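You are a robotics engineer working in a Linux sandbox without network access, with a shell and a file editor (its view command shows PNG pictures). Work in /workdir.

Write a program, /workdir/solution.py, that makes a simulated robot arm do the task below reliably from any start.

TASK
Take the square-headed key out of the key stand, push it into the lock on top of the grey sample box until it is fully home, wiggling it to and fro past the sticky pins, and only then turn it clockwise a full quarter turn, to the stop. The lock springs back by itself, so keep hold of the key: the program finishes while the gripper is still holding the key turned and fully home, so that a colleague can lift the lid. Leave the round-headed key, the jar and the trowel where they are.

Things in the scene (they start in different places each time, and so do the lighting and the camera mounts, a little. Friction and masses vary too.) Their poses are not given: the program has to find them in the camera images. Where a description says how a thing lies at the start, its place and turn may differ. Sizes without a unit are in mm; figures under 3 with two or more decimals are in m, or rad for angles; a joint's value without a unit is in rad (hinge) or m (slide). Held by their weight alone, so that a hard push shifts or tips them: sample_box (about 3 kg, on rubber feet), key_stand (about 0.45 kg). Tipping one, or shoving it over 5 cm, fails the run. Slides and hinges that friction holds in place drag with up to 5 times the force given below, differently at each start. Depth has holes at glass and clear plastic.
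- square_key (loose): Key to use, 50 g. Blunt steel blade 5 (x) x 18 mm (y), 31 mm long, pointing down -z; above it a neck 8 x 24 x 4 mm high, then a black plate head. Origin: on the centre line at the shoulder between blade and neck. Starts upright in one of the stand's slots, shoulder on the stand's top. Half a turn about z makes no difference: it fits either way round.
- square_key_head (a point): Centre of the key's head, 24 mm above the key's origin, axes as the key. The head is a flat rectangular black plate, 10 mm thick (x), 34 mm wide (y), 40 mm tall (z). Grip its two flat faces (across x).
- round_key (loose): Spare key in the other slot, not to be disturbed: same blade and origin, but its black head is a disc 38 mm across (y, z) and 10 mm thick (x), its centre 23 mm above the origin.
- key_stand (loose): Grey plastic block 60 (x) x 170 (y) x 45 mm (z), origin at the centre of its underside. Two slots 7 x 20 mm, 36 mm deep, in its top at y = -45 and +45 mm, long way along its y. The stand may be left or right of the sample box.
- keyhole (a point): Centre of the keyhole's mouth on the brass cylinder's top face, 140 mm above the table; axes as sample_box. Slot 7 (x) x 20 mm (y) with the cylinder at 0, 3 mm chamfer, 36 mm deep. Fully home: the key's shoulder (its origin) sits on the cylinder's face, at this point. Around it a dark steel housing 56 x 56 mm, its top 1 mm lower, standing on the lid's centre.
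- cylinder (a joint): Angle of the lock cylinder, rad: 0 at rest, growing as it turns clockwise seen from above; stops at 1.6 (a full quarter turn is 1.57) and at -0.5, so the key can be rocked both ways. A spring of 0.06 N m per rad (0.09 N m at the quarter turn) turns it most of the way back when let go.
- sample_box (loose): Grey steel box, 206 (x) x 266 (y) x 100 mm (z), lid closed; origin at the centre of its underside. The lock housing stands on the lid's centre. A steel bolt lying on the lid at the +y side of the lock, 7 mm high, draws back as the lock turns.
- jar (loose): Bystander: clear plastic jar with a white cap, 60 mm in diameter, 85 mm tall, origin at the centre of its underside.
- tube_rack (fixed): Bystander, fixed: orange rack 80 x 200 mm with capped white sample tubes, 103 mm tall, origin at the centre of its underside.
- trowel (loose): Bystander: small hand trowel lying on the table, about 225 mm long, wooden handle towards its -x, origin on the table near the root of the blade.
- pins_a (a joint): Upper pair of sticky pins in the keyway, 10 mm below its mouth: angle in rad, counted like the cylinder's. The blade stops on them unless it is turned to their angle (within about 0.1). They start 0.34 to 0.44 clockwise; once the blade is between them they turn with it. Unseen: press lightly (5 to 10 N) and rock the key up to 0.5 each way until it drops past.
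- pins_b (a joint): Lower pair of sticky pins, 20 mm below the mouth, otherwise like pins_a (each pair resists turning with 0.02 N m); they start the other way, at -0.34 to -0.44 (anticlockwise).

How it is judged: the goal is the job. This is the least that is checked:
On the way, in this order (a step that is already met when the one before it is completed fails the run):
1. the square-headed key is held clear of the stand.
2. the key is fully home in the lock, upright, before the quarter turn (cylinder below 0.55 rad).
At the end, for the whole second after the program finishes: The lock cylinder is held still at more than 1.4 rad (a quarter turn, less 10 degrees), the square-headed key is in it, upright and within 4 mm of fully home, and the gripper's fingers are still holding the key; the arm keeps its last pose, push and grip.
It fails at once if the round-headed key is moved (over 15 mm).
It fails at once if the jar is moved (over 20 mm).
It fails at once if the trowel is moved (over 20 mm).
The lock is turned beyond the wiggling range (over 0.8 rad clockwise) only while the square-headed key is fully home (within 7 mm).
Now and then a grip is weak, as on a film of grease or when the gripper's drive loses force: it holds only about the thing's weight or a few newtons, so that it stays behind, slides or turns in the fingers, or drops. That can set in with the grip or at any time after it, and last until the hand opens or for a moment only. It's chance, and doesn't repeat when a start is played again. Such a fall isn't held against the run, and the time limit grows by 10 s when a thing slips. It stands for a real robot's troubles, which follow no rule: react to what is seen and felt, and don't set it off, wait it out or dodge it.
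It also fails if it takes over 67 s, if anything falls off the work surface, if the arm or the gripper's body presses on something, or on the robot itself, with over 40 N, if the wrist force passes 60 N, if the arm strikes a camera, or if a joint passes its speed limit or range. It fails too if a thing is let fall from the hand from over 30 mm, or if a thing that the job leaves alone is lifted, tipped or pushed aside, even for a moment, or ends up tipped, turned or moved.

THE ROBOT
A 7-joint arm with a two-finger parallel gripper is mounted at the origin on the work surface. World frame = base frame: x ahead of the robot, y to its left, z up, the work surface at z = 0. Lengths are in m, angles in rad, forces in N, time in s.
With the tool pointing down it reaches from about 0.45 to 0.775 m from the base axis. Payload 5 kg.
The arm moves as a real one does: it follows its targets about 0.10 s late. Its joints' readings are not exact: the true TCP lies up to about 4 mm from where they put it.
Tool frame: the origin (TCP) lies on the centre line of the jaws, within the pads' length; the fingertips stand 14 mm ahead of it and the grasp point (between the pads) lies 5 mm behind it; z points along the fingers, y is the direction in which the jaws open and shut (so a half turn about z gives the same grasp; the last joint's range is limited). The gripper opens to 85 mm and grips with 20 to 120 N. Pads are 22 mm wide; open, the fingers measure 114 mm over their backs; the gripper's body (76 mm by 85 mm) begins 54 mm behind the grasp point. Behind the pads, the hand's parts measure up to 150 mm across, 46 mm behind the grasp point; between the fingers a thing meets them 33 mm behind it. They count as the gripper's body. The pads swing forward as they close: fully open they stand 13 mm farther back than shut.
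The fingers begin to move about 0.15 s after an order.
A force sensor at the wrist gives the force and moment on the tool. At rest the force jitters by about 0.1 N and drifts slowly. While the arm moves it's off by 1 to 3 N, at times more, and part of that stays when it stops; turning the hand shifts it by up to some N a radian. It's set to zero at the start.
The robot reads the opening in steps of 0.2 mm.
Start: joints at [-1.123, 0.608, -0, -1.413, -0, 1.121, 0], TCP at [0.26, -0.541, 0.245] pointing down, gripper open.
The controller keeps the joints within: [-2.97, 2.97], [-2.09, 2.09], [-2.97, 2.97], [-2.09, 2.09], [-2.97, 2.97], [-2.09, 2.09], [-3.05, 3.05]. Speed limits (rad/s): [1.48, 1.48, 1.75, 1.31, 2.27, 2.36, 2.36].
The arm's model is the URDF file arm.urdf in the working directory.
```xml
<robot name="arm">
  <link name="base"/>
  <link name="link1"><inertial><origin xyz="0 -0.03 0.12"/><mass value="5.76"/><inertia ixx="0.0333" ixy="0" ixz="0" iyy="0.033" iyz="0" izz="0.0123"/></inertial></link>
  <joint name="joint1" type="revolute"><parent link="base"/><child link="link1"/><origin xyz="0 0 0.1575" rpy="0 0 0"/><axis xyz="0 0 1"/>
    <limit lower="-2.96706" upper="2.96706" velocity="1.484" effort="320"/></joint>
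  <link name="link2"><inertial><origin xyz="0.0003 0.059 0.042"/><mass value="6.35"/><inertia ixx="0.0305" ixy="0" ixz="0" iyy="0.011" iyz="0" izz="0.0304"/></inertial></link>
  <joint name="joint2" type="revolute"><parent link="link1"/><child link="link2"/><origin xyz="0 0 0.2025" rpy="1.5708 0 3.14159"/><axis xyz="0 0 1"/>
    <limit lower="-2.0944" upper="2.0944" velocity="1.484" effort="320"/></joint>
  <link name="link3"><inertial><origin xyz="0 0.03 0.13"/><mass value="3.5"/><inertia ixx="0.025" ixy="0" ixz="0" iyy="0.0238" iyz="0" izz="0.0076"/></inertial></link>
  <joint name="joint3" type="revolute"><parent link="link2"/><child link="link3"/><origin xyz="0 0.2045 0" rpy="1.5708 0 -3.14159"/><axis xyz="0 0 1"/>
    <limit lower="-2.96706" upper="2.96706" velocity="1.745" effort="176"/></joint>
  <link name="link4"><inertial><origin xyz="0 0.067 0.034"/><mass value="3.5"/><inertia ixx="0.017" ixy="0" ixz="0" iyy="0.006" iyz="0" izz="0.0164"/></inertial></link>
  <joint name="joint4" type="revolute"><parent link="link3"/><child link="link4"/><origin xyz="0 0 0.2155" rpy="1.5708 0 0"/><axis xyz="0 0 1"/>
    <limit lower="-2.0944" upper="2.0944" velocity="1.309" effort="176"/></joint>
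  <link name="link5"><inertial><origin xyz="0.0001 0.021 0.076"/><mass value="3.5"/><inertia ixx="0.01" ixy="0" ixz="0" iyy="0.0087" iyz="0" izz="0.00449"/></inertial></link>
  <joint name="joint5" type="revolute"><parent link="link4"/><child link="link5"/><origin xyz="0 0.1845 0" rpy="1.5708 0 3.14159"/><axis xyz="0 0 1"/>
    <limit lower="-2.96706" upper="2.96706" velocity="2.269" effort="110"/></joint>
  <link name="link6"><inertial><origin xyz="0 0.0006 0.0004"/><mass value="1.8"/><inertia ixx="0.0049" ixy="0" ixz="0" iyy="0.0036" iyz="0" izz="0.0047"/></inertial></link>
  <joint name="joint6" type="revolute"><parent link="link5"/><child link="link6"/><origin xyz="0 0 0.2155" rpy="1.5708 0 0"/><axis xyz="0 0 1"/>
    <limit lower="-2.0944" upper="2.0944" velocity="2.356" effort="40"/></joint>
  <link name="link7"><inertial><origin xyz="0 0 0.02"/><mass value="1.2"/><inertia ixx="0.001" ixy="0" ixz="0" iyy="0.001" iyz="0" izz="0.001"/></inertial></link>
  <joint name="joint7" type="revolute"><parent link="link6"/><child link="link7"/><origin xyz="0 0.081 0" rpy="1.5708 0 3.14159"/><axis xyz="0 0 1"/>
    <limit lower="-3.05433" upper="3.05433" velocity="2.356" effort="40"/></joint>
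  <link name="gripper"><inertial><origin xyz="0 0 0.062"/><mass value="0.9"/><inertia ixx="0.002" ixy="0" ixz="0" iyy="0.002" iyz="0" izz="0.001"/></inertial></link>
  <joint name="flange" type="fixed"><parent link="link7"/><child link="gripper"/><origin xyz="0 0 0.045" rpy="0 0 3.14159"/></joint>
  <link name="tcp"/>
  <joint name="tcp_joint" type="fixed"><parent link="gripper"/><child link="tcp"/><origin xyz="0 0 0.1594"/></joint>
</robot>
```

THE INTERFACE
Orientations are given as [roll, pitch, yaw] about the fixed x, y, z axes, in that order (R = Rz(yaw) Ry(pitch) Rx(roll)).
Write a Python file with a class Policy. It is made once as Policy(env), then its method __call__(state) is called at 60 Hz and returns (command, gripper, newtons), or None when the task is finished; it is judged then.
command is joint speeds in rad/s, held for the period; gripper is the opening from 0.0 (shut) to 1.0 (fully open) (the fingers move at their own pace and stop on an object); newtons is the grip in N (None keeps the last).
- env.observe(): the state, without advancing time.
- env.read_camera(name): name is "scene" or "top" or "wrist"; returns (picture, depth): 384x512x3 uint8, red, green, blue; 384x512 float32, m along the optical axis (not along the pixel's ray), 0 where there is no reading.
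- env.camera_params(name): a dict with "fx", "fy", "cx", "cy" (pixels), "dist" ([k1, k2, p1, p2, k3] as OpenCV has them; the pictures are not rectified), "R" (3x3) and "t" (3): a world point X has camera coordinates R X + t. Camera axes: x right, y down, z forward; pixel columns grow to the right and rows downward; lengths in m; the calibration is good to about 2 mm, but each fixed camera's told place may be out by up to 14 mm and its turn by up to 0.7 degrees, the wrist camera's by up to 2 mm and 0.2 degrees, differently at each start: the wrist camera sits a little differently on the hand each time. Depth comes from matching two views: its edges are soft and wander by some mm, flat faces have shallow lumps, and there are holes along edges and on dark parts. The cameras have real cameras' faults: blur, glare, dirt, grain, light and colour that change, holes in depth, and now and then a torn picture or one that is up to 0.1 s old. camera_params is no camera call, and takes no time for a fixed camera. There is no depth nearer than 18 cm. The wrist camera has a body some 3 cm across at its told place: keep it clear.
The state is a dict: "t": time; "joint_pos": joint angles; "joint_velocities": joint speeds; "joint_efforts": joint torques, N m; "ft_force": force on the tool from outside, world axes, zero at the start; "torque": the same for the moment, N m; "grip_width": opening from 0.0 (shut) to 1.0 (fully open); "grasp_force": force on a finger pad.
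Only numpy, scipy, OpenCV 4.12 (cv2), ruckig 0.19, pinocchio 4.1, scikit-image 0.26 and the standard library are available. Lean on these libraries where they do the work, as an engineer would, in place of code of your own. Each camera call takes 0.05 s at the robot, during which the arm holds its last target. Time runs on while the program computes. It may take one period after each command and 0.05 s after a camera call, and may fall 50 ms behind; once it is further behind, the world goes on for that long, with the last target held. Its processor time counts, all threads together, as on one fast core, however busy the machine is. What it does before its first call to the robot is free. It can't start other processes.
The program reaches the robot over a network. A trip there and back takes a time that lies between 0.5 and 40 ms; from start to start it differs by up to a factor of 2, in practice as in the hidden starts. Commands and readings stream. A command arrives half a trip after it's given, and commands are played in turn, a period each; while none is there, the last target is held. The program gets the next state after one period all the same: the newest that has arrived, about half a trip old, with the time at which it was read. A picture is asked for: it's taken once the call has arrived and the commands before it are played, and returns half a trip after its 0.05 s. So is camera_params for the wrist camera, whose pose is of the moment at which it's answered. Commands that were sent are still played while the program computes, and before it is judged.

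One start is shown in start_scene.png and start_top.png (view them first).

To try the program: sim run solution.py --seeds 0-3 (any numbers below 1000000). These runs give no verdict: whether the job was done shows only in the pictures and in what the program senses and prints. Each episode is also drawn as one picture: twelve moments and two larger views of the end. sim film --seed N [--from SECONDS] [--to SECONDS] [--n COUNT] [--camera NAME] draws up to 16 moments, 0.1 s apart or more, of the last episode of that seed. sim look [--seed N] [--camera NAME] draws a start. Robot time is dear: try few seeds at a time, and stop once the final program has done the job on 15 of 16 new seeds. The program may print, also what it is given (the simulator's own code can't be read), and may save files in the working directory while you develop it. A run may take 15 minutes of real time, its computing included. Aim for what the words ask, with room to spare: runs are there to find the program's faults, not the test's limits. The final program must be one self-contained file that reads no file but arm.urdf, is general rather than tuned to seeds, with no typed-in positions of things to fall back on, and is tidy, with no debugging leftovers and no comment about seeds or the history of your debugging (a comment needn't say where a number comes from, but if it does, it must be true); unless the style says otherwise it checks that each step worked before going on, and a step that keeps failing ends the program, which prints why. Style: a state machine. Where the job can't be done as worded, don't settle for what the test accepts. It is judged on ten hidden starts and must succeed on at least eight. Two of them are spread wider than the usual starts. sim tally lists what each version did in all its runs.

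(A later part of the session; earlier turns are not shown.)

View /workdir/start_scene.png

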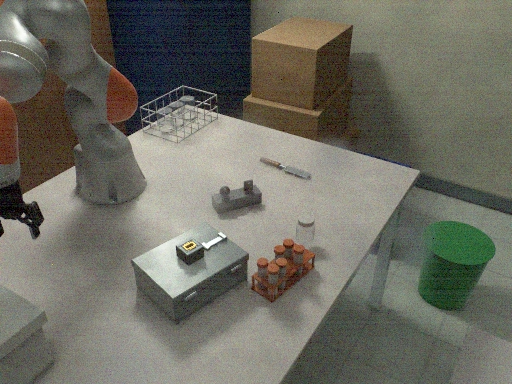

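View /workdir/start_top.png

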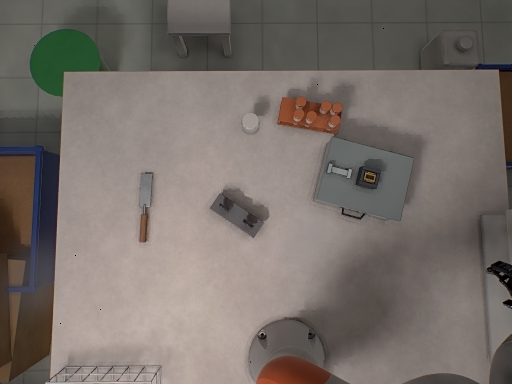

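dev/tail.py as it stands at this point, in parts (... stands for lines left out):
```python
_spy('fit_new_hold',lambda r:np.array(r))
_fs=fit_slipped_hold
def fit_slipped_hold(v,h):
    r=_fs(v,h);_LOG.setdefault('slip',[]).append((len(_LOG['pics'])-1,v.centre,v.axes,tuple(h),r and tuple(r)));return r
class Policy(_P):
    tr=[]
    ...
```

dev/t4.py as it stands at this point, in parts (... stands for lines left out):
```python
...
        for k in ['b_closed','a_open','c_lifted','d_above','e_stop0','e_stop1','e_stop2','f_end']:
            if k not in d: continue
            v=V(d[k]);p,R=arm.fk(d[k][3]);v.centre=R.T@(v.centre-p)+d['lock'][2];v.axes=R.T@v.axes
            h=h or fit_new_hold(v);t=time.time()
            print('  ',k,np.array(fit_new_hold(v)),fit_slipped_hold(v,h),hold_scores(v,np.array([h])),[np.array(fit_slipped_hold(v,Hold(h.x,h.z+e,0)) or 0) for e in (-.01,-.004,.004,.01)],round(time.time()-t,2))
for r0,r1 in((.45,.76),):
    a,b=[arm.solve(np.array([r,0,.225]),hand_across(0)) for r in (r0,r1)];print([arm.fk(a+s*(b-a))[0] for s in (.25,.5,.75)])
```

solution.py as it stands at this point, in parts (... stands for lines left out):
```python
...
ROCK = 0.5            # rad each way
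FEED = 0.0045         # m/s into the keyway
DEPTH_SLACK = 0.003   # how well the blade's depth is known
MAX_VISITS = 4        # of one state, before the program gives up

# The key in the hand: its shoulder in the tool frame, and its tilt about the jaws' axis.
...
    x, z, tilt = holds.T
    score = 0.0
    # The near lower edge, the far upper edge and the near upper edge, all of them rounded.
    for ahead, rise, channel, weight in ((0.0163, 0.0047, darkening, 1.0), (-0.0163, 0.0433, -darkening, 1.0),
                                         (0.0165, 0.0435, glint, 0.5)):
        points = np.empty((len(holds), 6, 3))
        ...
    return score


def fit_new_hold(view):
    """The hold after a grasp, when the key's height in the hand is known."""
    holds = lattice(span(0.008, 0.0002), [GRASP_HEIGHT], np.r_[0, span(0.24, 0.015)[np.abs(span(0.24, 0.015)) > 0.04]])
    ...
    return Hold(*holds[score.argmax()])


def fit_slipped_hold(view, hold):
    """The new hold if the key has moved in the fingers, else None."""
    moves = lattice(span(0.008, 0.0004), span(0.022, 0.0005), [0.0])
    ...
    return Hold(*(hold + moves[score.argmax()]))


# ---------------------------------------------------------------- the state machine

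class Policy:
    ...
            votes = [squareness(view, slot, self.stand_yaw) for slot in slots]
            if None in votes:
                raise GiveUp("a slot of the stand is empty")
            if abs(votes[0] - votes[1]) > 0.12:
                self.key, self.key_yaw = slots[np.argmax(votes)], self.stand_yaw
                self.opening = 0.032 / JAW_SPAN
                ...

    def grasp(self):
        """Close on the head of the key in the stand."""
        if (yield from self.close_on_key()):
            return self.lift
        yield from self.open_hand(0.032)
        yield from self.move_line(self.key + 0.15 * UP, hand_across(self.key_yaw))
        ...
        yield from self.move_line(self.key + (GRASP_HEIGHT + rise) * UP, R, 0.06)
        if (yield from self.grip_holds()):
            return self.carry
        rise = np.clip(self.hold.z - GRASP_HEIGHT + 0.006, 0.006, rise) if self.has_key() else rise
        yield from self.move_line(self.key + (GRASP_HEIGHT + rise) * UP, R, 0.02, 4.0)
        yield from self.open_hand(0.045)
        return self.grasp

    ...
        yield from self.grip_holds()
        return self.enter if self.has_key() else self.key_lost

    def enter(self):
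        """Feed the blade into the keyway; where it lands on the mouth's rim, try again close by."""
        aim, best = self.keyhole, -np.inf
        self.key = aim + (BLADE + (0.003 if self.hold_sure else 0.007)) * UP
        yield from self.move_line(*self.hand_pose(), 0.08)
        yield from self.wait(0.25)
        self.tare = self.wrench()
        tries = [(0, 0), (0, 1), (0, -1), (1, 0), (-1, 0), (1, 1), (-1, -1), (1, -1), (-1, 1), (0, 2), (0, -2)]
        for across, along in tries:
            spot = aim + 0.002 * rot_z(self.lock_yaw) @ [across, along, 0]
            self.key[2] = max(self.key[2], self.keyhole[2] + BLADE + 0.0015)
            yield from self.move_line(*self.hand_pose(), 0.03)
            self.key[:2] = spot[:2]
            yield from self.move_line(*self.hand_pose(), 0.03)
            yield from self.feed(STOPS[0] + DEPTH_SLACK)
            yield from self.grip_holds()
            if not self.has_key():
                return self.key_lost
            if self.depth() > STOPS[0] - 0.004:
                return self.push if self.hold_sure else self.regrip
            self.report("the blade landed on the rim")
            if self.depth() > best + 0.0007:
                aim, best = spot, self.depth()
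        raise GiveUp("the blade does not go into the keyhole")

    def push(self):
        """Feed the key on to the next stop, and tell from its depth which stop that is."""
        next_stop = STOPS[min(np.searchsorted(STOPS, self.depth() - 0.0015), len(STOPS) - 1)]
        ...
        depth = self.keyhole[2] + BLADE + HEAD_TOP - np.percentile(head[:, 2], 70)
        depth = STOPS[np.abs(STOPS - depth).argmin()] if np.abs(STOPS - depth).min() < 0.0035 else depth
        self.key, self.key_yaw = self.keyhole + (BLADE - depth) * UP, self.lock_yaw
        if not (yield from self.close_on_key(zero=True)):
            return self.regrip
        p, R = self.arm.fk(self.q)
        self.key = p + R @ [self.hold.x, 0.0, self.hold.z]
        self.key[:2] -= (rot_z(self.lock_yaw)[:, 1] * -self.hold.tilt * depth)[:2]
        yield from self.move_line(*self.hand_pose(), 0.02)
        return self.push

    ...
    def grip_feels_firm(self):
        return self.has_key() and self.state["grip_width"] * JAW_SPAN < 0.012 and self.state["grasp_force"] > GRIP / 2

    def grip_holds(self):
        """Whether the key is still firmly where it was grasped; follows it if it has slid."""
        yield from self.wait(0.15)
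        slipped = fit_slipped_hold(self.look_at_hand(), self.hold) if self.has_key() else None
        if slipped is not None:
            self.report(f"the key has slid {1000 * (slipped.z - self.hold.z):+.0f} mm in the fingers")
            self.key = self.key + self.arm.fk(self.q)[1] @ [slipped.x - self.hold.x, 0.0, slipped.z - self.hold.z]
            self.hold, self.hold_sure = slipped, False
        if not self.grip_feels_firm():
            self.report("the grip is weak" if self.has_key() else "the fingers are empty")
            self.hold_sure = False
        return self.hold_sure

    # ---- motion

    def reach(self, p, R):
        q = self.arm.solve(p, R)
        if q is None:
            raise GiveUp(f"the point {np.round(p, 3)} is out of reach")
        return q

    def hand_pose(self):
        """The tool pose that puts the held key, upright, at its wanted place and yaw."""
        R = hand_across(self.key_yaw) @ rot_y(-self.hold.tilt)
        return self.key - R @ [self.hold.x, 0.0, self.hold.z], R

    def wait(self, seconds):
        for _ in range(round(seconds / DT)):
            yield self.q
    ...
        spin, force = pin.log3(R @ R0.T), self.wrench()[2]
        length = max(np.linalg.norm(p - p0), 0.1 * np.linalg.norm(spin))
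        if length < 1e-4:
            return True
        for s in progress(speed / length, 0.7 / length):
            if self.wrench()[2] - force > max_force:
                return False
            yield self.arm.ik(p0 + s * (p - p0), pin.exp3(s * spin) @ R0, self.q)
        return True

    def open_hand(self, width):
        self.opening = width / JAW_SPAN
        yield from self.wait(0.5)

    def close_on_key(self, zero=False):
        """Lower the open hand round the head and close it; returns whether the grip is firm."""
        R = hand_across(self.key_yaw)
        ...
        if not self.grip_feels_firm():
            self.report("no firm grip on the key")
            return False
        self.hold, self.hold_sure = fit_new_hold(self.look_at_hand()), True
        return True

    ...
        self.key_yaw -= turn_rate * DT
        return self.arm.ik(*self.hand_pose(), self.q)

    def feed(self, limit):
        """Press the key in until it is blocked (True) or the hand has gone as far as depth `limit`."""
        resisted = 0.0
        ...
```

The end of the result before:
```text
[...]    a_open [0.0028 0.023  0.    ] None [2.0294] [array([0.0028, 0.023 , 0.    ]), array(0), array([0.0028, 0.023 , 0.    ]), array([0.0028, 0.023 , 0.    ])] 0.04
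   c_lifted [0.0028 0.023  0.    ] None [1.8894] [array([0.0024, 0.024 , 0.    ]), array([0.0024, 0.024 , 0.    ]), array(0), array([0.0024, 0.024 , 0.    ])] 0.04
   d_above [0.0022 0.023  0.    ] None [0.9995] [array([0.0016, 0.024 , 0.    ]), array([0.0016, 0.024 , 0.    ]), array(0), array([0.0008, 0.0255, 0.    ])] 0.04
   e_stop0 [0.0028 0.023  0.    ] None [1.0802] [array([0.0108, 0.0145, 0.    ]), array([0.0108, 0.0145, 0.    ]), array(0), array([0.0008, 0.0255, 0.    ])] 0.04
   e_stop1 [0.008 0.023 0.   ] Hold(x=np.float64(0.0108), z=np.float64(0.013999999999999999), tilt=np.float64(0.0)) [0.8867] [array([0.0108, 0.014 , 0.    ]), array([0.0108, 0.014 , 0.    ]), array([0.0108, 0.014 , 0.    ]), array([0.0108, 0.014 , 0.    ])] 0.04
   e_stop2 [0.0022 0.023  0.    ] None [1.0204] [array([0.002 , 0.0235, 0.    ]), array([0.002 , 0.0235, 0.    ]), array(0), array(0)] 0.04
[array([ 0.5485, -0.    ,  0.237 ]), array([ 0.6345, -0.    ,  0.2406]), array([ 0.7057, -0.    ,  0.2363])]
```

```bash
cd /workdir; cat > dev/ed1.py <<'E'
s=open('solution.py').read()
def between(a,b,new):
    global s
    i=s.index(a);j=s.index(b,i);s=s[:i]+new+s[j:]
def rep(a,b):
    global s
    assert s.count(a)==1,a;s=s.replace(a,b)
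rep("darkening, 1.0), (-0.0163, 0.0433, -darkening, 1.0)","darkening, 0.6), (-0.0163, 0.0433, -darkening, 1.5)")
between("def fit_new_hold","# ---------------------------------------------------------------- the state",'''def fit_hold(view, max_shift, max_tilt):
    """The hold just after a grasp: the key may be off centre, and may lean about its tip."""
    shift, tilt = lattice(span(max_shift, 0.0002), span(max_tilt, 0.01)).T
    holds = np.c_[shift - BLADE * tilt, np.full(len(tilt), GRASP_HEIGHT), tilt]
    score = hold_scores(view, holds) - 0.3 * (tilt != 0) - 40 * np.abs(shift)
    return Hold(*holds[score.argmax()])


def has_slipped(view, hold):
    """Whether the head's edges have left their places, by a slide either way or a turn."""
    unmoved = lattice(span(0.0004, 0.0002), span(0.0015, 0.0005), [0.0])
    moved = np.vstack([lattice([0.0], span(0.024, 0.0004), [0.0]), lattice(span(0.008, 0.0003), [0.0], [0.0]),
                       span(0.4, 0.015)[:, None] * [hold.z, 0.0, 1.0]])
    score = hold_scores(view, hold + unmoved).max()
    return score < 0.25 or hold_scores(view, hold + moved).max() > score + 0.3


''')
rep("if (yield from self.close_on_key()):\n            return self.lift","if (yield from self.close_on_key(max_shift=0.005, max_tilt=0.0)):\n            return self.lift")
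rep("abs(votes[0] - votes[1]) > 0.12","abs(votes[0] - votes[1]) > 0.15")
between("        rise = np.clip(self.hold.z","        yield from self.open_hand(0.045)",'''        if self.has_key():
            yield from self.move_line(self.key + (GRASP_HEIGHT + 0.006) * UP, R, 0.01, 3.0)
''')
between("    def enter(self)","    def push(self)",'''    def enter(self):
        """Feed the blade into the keyway; where it lands on the mouth's rim, try again close by."""
        if self.hold_sure:
            self.key = self.keyhole + (BLADE + 0.003) * UP
            yield from self.move_line(*self.hand_pose(), 0.08)
        yield from self.wait(0.25)
        self.tare = self.wrench()
        for across, along in SEARCH:
            self.key[:2] = (self.keyhole + rot_z(self.lock_yaw) @ [across, along, 0])[:2]
            yield from self.move_line(*self.hand_pose(), 0.03)
            yield from self.feed(STOPS[0] + DEPTH_SLACK, FEED if self.hold_sure else 2 * FEED)
            held = yield from self.grip_holds()
            if not self.has_key():
                return self.key_lost
            if held and self.depth() > STOPS[0] - DEPTH_SLACK:
                return self.push
            self.key[2] += 0.004
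            yield from self.move_line(*self.hand_pose(), 0.03)
            if not held and (yield from self.walled_in()):
                return self.regrip
            self.report("the blade landed on the rim")
        raise GiveUp("the blade does not go into the keyhole")

''')
rep("MAX_VISITS = 4 ","SEARCH = 0.002 * np.array([(0, 0), (0, 1), (0, -1), (1, 0), (-1, 0), (0, 2), (0, -2),\n                           (1, 1), (-1, -1), (1, -1), (-1, 1), (0, 3), (0, -3)])  # aims round the keyhole\nMAX_VISITS = 4 ")
between("        if not (yield from self.close_on_key(zero","        yield from self.move_line(*self.hand_pose(), 0.02)",'''        if not (yield from self.close_on_key(max_shift=0.0012, max_tilt=min(0.25, 0.003 / max(depth, 0.001)))):
            return self.regrip
''')
between("    def grip_holds","    # ---- motion",'''    def grip_holds(self):
        """Whether the key has stayed firmly where it was grasped."""
        yield from self.wait(0.15)
        if self.hold_sure and not self.grip_feels_firm():
            self.report("the grip is weak" if self.has_key() else "the fingers are empty")
            self.hold_sure = False
        if self.hold_sure and has_slipped(self.look_at_hand(), self.hold):
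            self.report("the key has moved in the fingers")
            self.hold_sure = False
        return self.hold_sure

    def walled_in(self):
        """Whether the blade meets a wall on both of its flat sides, as it does in the keyway."""
        start, across, walls = self.key, rot_z(self.key_yaw)[:, 0], 0
        for side in (1, -1):
            while side * (self.key - start) @ across < 0.004:
                if -side * self.load()[:3] @ across > 1.2 or self.state["grip_width"] * JAW_SPAN > 0.011:
                    walls += 1
                    break
                self.key = self.key + side * 0.006 * DT * across
                yield self.arm.ik(*self.hand_pose(), self.q)
            self.key = start
            yield from self.move_line(*self.hand_pose(), 0.02)
            yield from self.wait(0.15)
        return walls == 2

''')
rep("def close_on_key(self, zero=False)","def close_on_key(self, max_shift, max_tilt)")
rep("fit_new_hold(self.look_at_hand())","fit_hold(self.look_at_hand(), max_shift, max_tilt)")
rep("def feed(self, limit):","def feed(self, limit, speed=FEED):")
rep("""                return True
            yield self.comply(PUSH, 0.0)""","""                return True
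            yield self.comply(PUSH, 0.0, speed)""")
open('solution.py','w').write(s)
t=open('dev/tail.py').read()
t=t.replace('fit_new_hold','fit_hold').replace('fit_slipped_hold','has_slipped').replace("r and tuple(r)));return r","r));print('         hold score',round(float(hold_scores(v,h+lattice(span(0.0004, 0.0002), span(0.0015, 0.0005), [0.0])).max()),2),r);return r")
open('dev/tail.py','w').write(t)
E
python dev/ed1.py
python - <<'E'
s=open('/workdir/dev/t4.py').read()
s=s.replace("h=h or fit_new_hold(v)","h=h or fit_hold(v,.005,0)")
i=s.index("            print('  ',k");j=s.index("for r0")
s=s[:i]+"            print('  ',k,np.array(fit_hold(v,.005,0)),np.array(fit_hold(v,.0012,.25)),has_slipped(v,h),[int(has_slipped(v,Hold(h.x,h.z+e,0))) for e in (-.015,-.01,-.004,.004,.01,.015)],round(time.time()-t,2))\n"
open('/workdir/dev/t4.py','w').write(s)
E
python dev/t4.py; cat solution.py dev/tail.py > dev/dbg.py; sim run dev/dbg.py --seeds 3-6
```

```text
dev/p1_0.pkl 0.4637753963470459 0.9431529 0.85978764 [np.float64(-0.3002245519752553), np.float64(0.12948929524177785)] 0.0931084156036377
dev/p1_1.pkl 0.46123504638671875 0.93096095 0.8294081 [np.float64(0.20518285846962944), np.float64(-0.2852469872997468)] 0.13568377494812012
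dev/p1_2.pkl 0.4802711009979248 0.9233347 0.816924 [np.float64(0.16328366105610498), np.float64(-0.20217089195035945)] 0.11810445785522461
dev/p2_133.pkl 0.4618697166442871 0.9339272 0.8325513 [np.float64(0.22550215125083925), np.float64(-0.33119800068645655)] 0.1141197681427002
   b_closed [0.0002 0.023  0.    ] [0.0002 0.023  0.    ] False [1, 1, 1, 1, 1, 1] 0.06
   a_open [0.0002 0.023  0.    ] [0.0002 0.023  0.    ] False [1, 1, 1, 1, 1, 1] 0.05
   c_lifted [0.0004 0.023  0.    ] [0.0004 0.023  0.    ] False [1, 1, 1, 1, 1, 1] 0.06
   d_above [0.0002 0.023  0.    ] [0.0002 0.023  0.    ] False [1, 1, 1, 1, 1, 1] 0.05
   e_stop0 [0.0002 0.023  0.    ] [0.0002 0.023  0.    ] False [1, 1, 1, 1, 1, 1] 0.05
   e_stop1 [0.0004 0.023  0.    ] [0.0004 0.023  0.    ] False [1, 1, 1, 1, 1, 1] 0.05
   e_stop2 [0.0002 0.023  0.    ] [0.0002 0.023  0.    ] False [1, 1, 1, 1, 1, 1] 0.06
   f_end [0.0002 0.023  0.    ] [0.0002 0.023  0.    ] False [1, 1, 1, 1, 1, 1] 0.06
dev/p2_283.pkl 0.43850040435791016 0.921221 0.83232695 [np.float64(-0.2480800931836352), np.float64(0.1164449964250837)] 0.11400723457336426
   b_closed [0.0028 0.023  0.    ] [ 0.0018  0.023  -0.02  ] False [1, 1, 1, 1, 1, 1] 0.06
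   a_open [0.0028 0.023  0.    ] [ 0.0018  0.023  -0.02  ] False [1, 1, 1, 1, 1, 1] 0.05
   c_lifted [0.0028 0.023  0.    ] [ 0.0017  0.023  -0.03  ] False [1, 1, 1, 1, 1, 1] 0.05
   d_above [0.003 0.023 0.   ] [ 0.0018  0.023  -0.05  ] False [1, 1, 1, 1, 1, 1] 0.06
   e_stop0 [0.0028 0.023  0.    ] [ 0.0016  0.023  -0.05  ] False [1, 1, 1, 1, 1, 1] 0.05
   e_stop1 [0.0028 0.023  0.    ] [ 0.0017  0.023  -0.03  ] False [1, 1, 1, 1, 1, 1] 0.06
   e_stop2 [0.003 0.023 0.   ] [ 0.0018  0.023  -0.04  ] False [1, 1, 1, 1, 1, 1] 0.05
seed 3: ran (32.35 s, 0.53 s of it while the program computed)
  peaks (forces smoothed over 0.04 s; joint_speed as a share of its limit): {'wrist_N': 9.46, 'joint_speed': 0.7}
  printed:
      0.0 s  survey
             survey_table [(array([ 0.475, -0.295]), 0.03, 0.94), (array([0.51 , 0.085]), -0.17, 0.84)]
      0.1 s  locate_lock
             fit_outline (array([ 0.4719, -0.2832,  0.1414]), 0.035, 0.63)
             fit_outline (array([ 0.4711, -0.2832,  0.1414]), 0.047, 0.62)
      4.6 s  choose_key
             fit_outline (array([0.509 , 0.089 , 0.0462]), -0.125, 0.48)
             squareness -0.2273248151925664
             squareness 0.1001670180741003
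      7.7 s  grasp
             fit_hold [0.0008 0.023  0.    ]
      9.7 s  lift
             hold score 1.59 False
     10.7 s  carry
             hold score 1.89 False
     13.3 s  enter
             hold score 1.25 False
     17.8 s  push  depth 10.5 ang 0.00 load [-0.59  0.41  7.22 -0.  ] off [-0.1  0.1]
             hold score 1.26 False
     18.4 s  wiggle  depth 10.5 ang 0.00 load [-0.38  0.34  7.03 -0.  ] off [-0.1  0.1]
     19.6 s  push  depth 12.5 ang 0.26 load [ 0.66  0.25  1.   -0.  ] off [0.1 0.1]
             hold score 1.9 False
     21.8 s  wiggle  depth 20.3 ang 0.26 load [-0.09  0.28  6.79 -0.02] off [0.  0.2]
     23.7 s  push  depth 22.3 ang -0.28 load [ 0.32  0.19  1.62 -0.05] off [-0.   0.2]
             hold score 1.96 False
     26.2 s  turn  depth 31.2 ang -0.28 load [-0.07  0.2   6.58 -0.02] off [-0.1  0.3]
     30.3 s  hold_turned  depth 31.3 ang 1.76 load [-0.06 -0.64  6.98  0.31] off [ 0.3 -0.1]
             hold score 2.09 False
     30.9 s  done: the key is held home and turned to the stop  depth 31.3 ang 1.76 load [-0.13 -0.57  7.05  0.44] off [ 0.3 -0.1]
            log /workdir/dev/log/25078_295.pkl
seed 4: ran (33.12 s, 0.53 s of it while the program computed)
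  peaks (forces smoothed over 0.04 s; joint_speed as a share of its limit): {'wrist_N': 9.91, 'joint_speed': 0.7}
  printed:
      0.0 s  survey
             survey_table [(array([0.555, 0.1  ]), -0.24, 0.94), (array([ 0.625, -0.205]), -0.03, 0.85)]
      0.1 s  locate_lock
             fit_outline (array([0.558 , 0.0944, 0.1402]), -0.256, 0.6)
             fit_outline (array([0.5573, 0.0955, 0.1401]), -0.256, 0.62)
      5.3 s  choose_key
             fit_outline (array([ 0.63  , -0.2085,  0.0442]), -0.005, 0.6)
             squareness 0.06358891321625902
             squareness -0.42284941443145047
      8.6 s  grasp
             fit_hold [0.0016 0.023  0.    ]
     10.6 s  lift
             hold score 1.88 False
     11.6 s  carry
             hold score 1.99 False
     14.1 s  enter
             hold score 1.82 False
     18.8 s  push  depth 11.5 ang 0.00 load [-0.76 -0.14  7.18  0.01] off [-0.1 -0. ]
             hold score 1.83 False
     19.4 s  wiggle  depth 11.5 ang 0.00 load [-0.51 -0.15  6.92  0.01] off [-0.2 -0. ]
     20.5 s  push  depth 13.6 ang 0.21 load [ 0.15  0.43  1.3  -0.02] off [-0.1 -0. ]
             hold score 1.86 False
     22.7 s  wiggle  depth 21.3 ang 0.21 load [-0.34  0.04  6.88 -0.03] off [-0.3  0. ]
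     24.4 s  push  depth 23.3 ang -0.27 load [ 0.67  0.1   1.93 -0.05] off [-0.2 -0.1]
             hold score 1.9 False
     26.9 s  turn  depth 32.2 ang -0.27 load [-0.18  0.09  6.81 -0.04] off [-0.3 -0.1]
     31.1 s  hold_turned  depth 32.2 ang 1.77 load [ 0.6  -0.58  7.08  0.42] off [0.1 0.1]
             hold score 1.61 False
     31.7 s  done: the key is held home and turned to the stop  depth 32.2 ang 1.77 load [ 0.36 -0.71  7.07  0.54] off [ 0.1 -0. ]
            log /workdir/dev/log/25079_100.pkl
seed 5: ran (32.43 s, 0.52 s of it while the program computed)
  peaks (forces smoothed over 0.04 s; joint_speed as a share of its limit): {'wrist_N': 10.88, 'joint_speed': 0.7}
  printed:
      0.0 s  survey
             survey_table [(array([ 0.475, -0.205]), -0.17, 0.93), (array([0.625, 0.145]), -0.66, 0.86)]
      0.1 s  locate_lock
             fit_outline (array([ 0.475 , -0.2036,  0.1402]), -0.149, 0.63)
             fit_outline (array([ 0.4749, -0.2006,  0.1402]), -0.137, 0.62)
      4.8 s  choose_key
             fit_outline (array([0.6225, 0.144 , 0.0454]), -0.663, 0.61)
             squareness -0.42668731864407766
             squareness 0.11116001139516415
      8.2 s  grasp
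             fit_hold [0.002 0.023 0.   ]
     10.2 s  lift
             hold score 1.6 False
     11.2 s  carry
             hold score 2.07 False
     13.9 s  enter
             hold score 1.43 False
     18.4 s  push  depth 10.4 ang 0.00 load [-0.75  0.36  7.05  0.  ] off [-0.1  0. ]
             hold score 1.39 False
     19.0 s  wiggle  depth 10.4 ang 0.00 load [-0.53  0.26  6.91 -0.02] off [-0.1  0.1]
     20.0 s  push  depth 12.4 ang 0.17 load [ 0.54  0.14  0.93 -0.03] off [0. 0.]
             hold score 1.95 False
     22.2 s  wiggle  depth 20.1 ang 0.17 load [-0.18  0.46  6.72 -0.06] off [-0.1  0.1]
     23.8 s  push  depth 22.2 ang -0.27 load [ 0.56  0.18  1.59 -0.08] off [-0.1  0.2]
             hold score 2.07 False
     26.3 s  turn  depth 31.0 ang -0.27 load [-0.08  0.23  6.57 -0.07] off [-0.2  0.3]
     30.4 s  hold_turned  depth 31.1 ang 1.76 load [ 0.15 -0.73  7.03  0.37] off [ 0.2 -0.2]
             hold score 1.97 False
     31.0 s  done: the key is held home and turned to the stop  depth 31.1 ang 1.76 load [-0.17 -0.66  7.02  0.49] off [ 0.2 -0.2]
            log /workdir/dev/log/25078_204.pkl
seed 6: ran (44.83 s, 0.54 s of it while the program computed)
  peaks (forces smoothed over 0.04 s; joint_speed as a share of its limit): {'wrist_N': 9.18, 'joint_speed': 0.7}
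  printed:
      0.0 s  survey
             survey_table [(array([0.63, 0.13]), -0.03, 0.94), (array([ 0.685, -0.24 ]), 0.17, 0.84)]
      0.1 s  locate_lock
             fit_outline (array([0.6278, 0.1309, 0.1425]), -0.085, 0.65)
             fit_outline (array([0.628 , 0.1309, 0.1424]), -0.073, 0.63)
      5.4 s  choose_key
             fit_outline (array([ 0.678 , -0.234 ,  0.0463]), 0.195, 0.57)
             squareness 0.08645759577653847
             squareness -0.5190137042555698
      8.3 s  grasp
             fit_hold [0.0004 0.023  0.    ]
     10.3 s  lift
             hold score 1.39 False
     11.3 s  carry
             hold score 1.97 False
     13.8 s  enter
             hold score 1.91 False
     18.6 s  push  depth 11.7 ang 0.00 load [-0.8  -0.16  6.71  0.  ] off [-0.1 -0. ]
             hold score 1.85 False
     19.2 s  wiggle  depth 11.7 ang 0.00 load [-0.56 -0.13  6.92  0.01] off [-0.2 -0. ]
     20.3 s  push  depth 13.7 ang 0.23 load [ 0.49  0.11  1.06 -0.02] off [-0.2 -0. ]
             hold score 1.83 False
     22.5 s  wiggle  depth 21.5 ang 0.23 load [-0.39 -0.02  6.96 -0.06] off [-0.3 -0. ]
     24.3 s  push  depth 23.5 ang -0.27 load [ 0.63  0.02  2.05 -0.09] off [-0.2 -0.1]
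             hold score 2.09 False
     26.9 s  turn  depth 32.4 ang -0.27 load [-0.11 -0.1   6.99 -0.08] off [-0.2 -0.1]
     31.1 s  hold_turned  depth 32.5 ang 1.77 load [0.65 0.05 6.65 0.44] off [-0.1  0.1]
             hold score 1.11 True
     31.7 s  the key has moved in the fingers
     31.7 s  regrip  depth 32.5 ang 1.77 load [ 0.51 -0.19  7.    0.56] off [-0.1  0.1]
             fit_hold [0.0006 0.023  0.    ]
     38.5 s  push  depth 31.0 ang 0.00 load [ 1.05  2.06  1.09 -0.1 ] off [0. 0.]
             hold score 1.87 False
     39.1 s  turn  depth 31.3 ang 0.00 load [-0.16  0.77  6.91 -0.1 ] off [-0.1  0.4]
     42.8 s  hold_turned  depth 31.3 ang 1.75 load [ 0.11 -0.68  6.75  0.43] off [ 0.3 -0.1]
             hold score 1.3 False
     43.4 s  done: the key is held home and turned to the stop  depth 31.3 ang 1.75 load [ 0.24 -0.79  6.99  0.54] off [ 0.3 -0.1]
            log /workdir/dev/log/25091_130.pkl
seed 3 drawn, picture: /workdir/pics/film_11_3.png
seed 4 drawn, picture: /workdir/pics/film_11_4.png
seed 5 drawn, picture: /workdir/pics/film_11_5.png
seed 6 drawn, picture: /workdir/pics/film_11_6.png
4 run
```

View /workdir/pics/film_11_6.png

```bash
cd /workdir; cat > dev/hands.py <<'E'
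import sys;sys.path.insert(0,'.')
from solution import *
import pickle
rows=[]
for f in sys.argv[1:]:
    d=pickle.load(open(f,'rb'));r=[]
    L=[(x[0],x[1],x[2],x[4],'fit') for x in d['fit_hold']]+[tuple(x) for x in d.get('slip',[])]
    for i,c,ax,h,res in sorted(L,key=lambda x:x[0])[:12]:
        t,_,im,dp,q=d['pics'][i];v=View(im,dp,d['lens'],c,ax)
        g=(255*(im[...,::-1]/np.percentile(im[200:370,190:260],99)).clip(0,1)**.7).astype('u1')
        g=cv2.resize(g,None,fx=2,fy=2,interpolation=cv2.INTER_CUBIC);x,z,tl=h
        for a,rz in((.0163,.0047),(-.0163,.0433),(.0165,.0435)):
            for y in(-.007,.007):
                u=v.project(np.array([x+a*np.cos(tl)-rz*np.sin(tl),y,z-a*np.sin(tl)-rz*np.cos(tl)]))*2+.5;cv2.circle(g,tuple(u.astype(int).tolist()),2,(0,0,255),-1)
        g=g[380:768,370:530].copy();cv2.putText(g,f'{t:.1f} {res}',(2,14),0,.5,(0,255,0));r.append(g)
    rows.append(np.hstack(r+[r[0]*0]*(12-len(r))))
cv2.imwrite('dev/a.png',np.vstack(rows))
E
python dev/hands.py dev/log/*.pkl
```

View /workdir/dev/a.png

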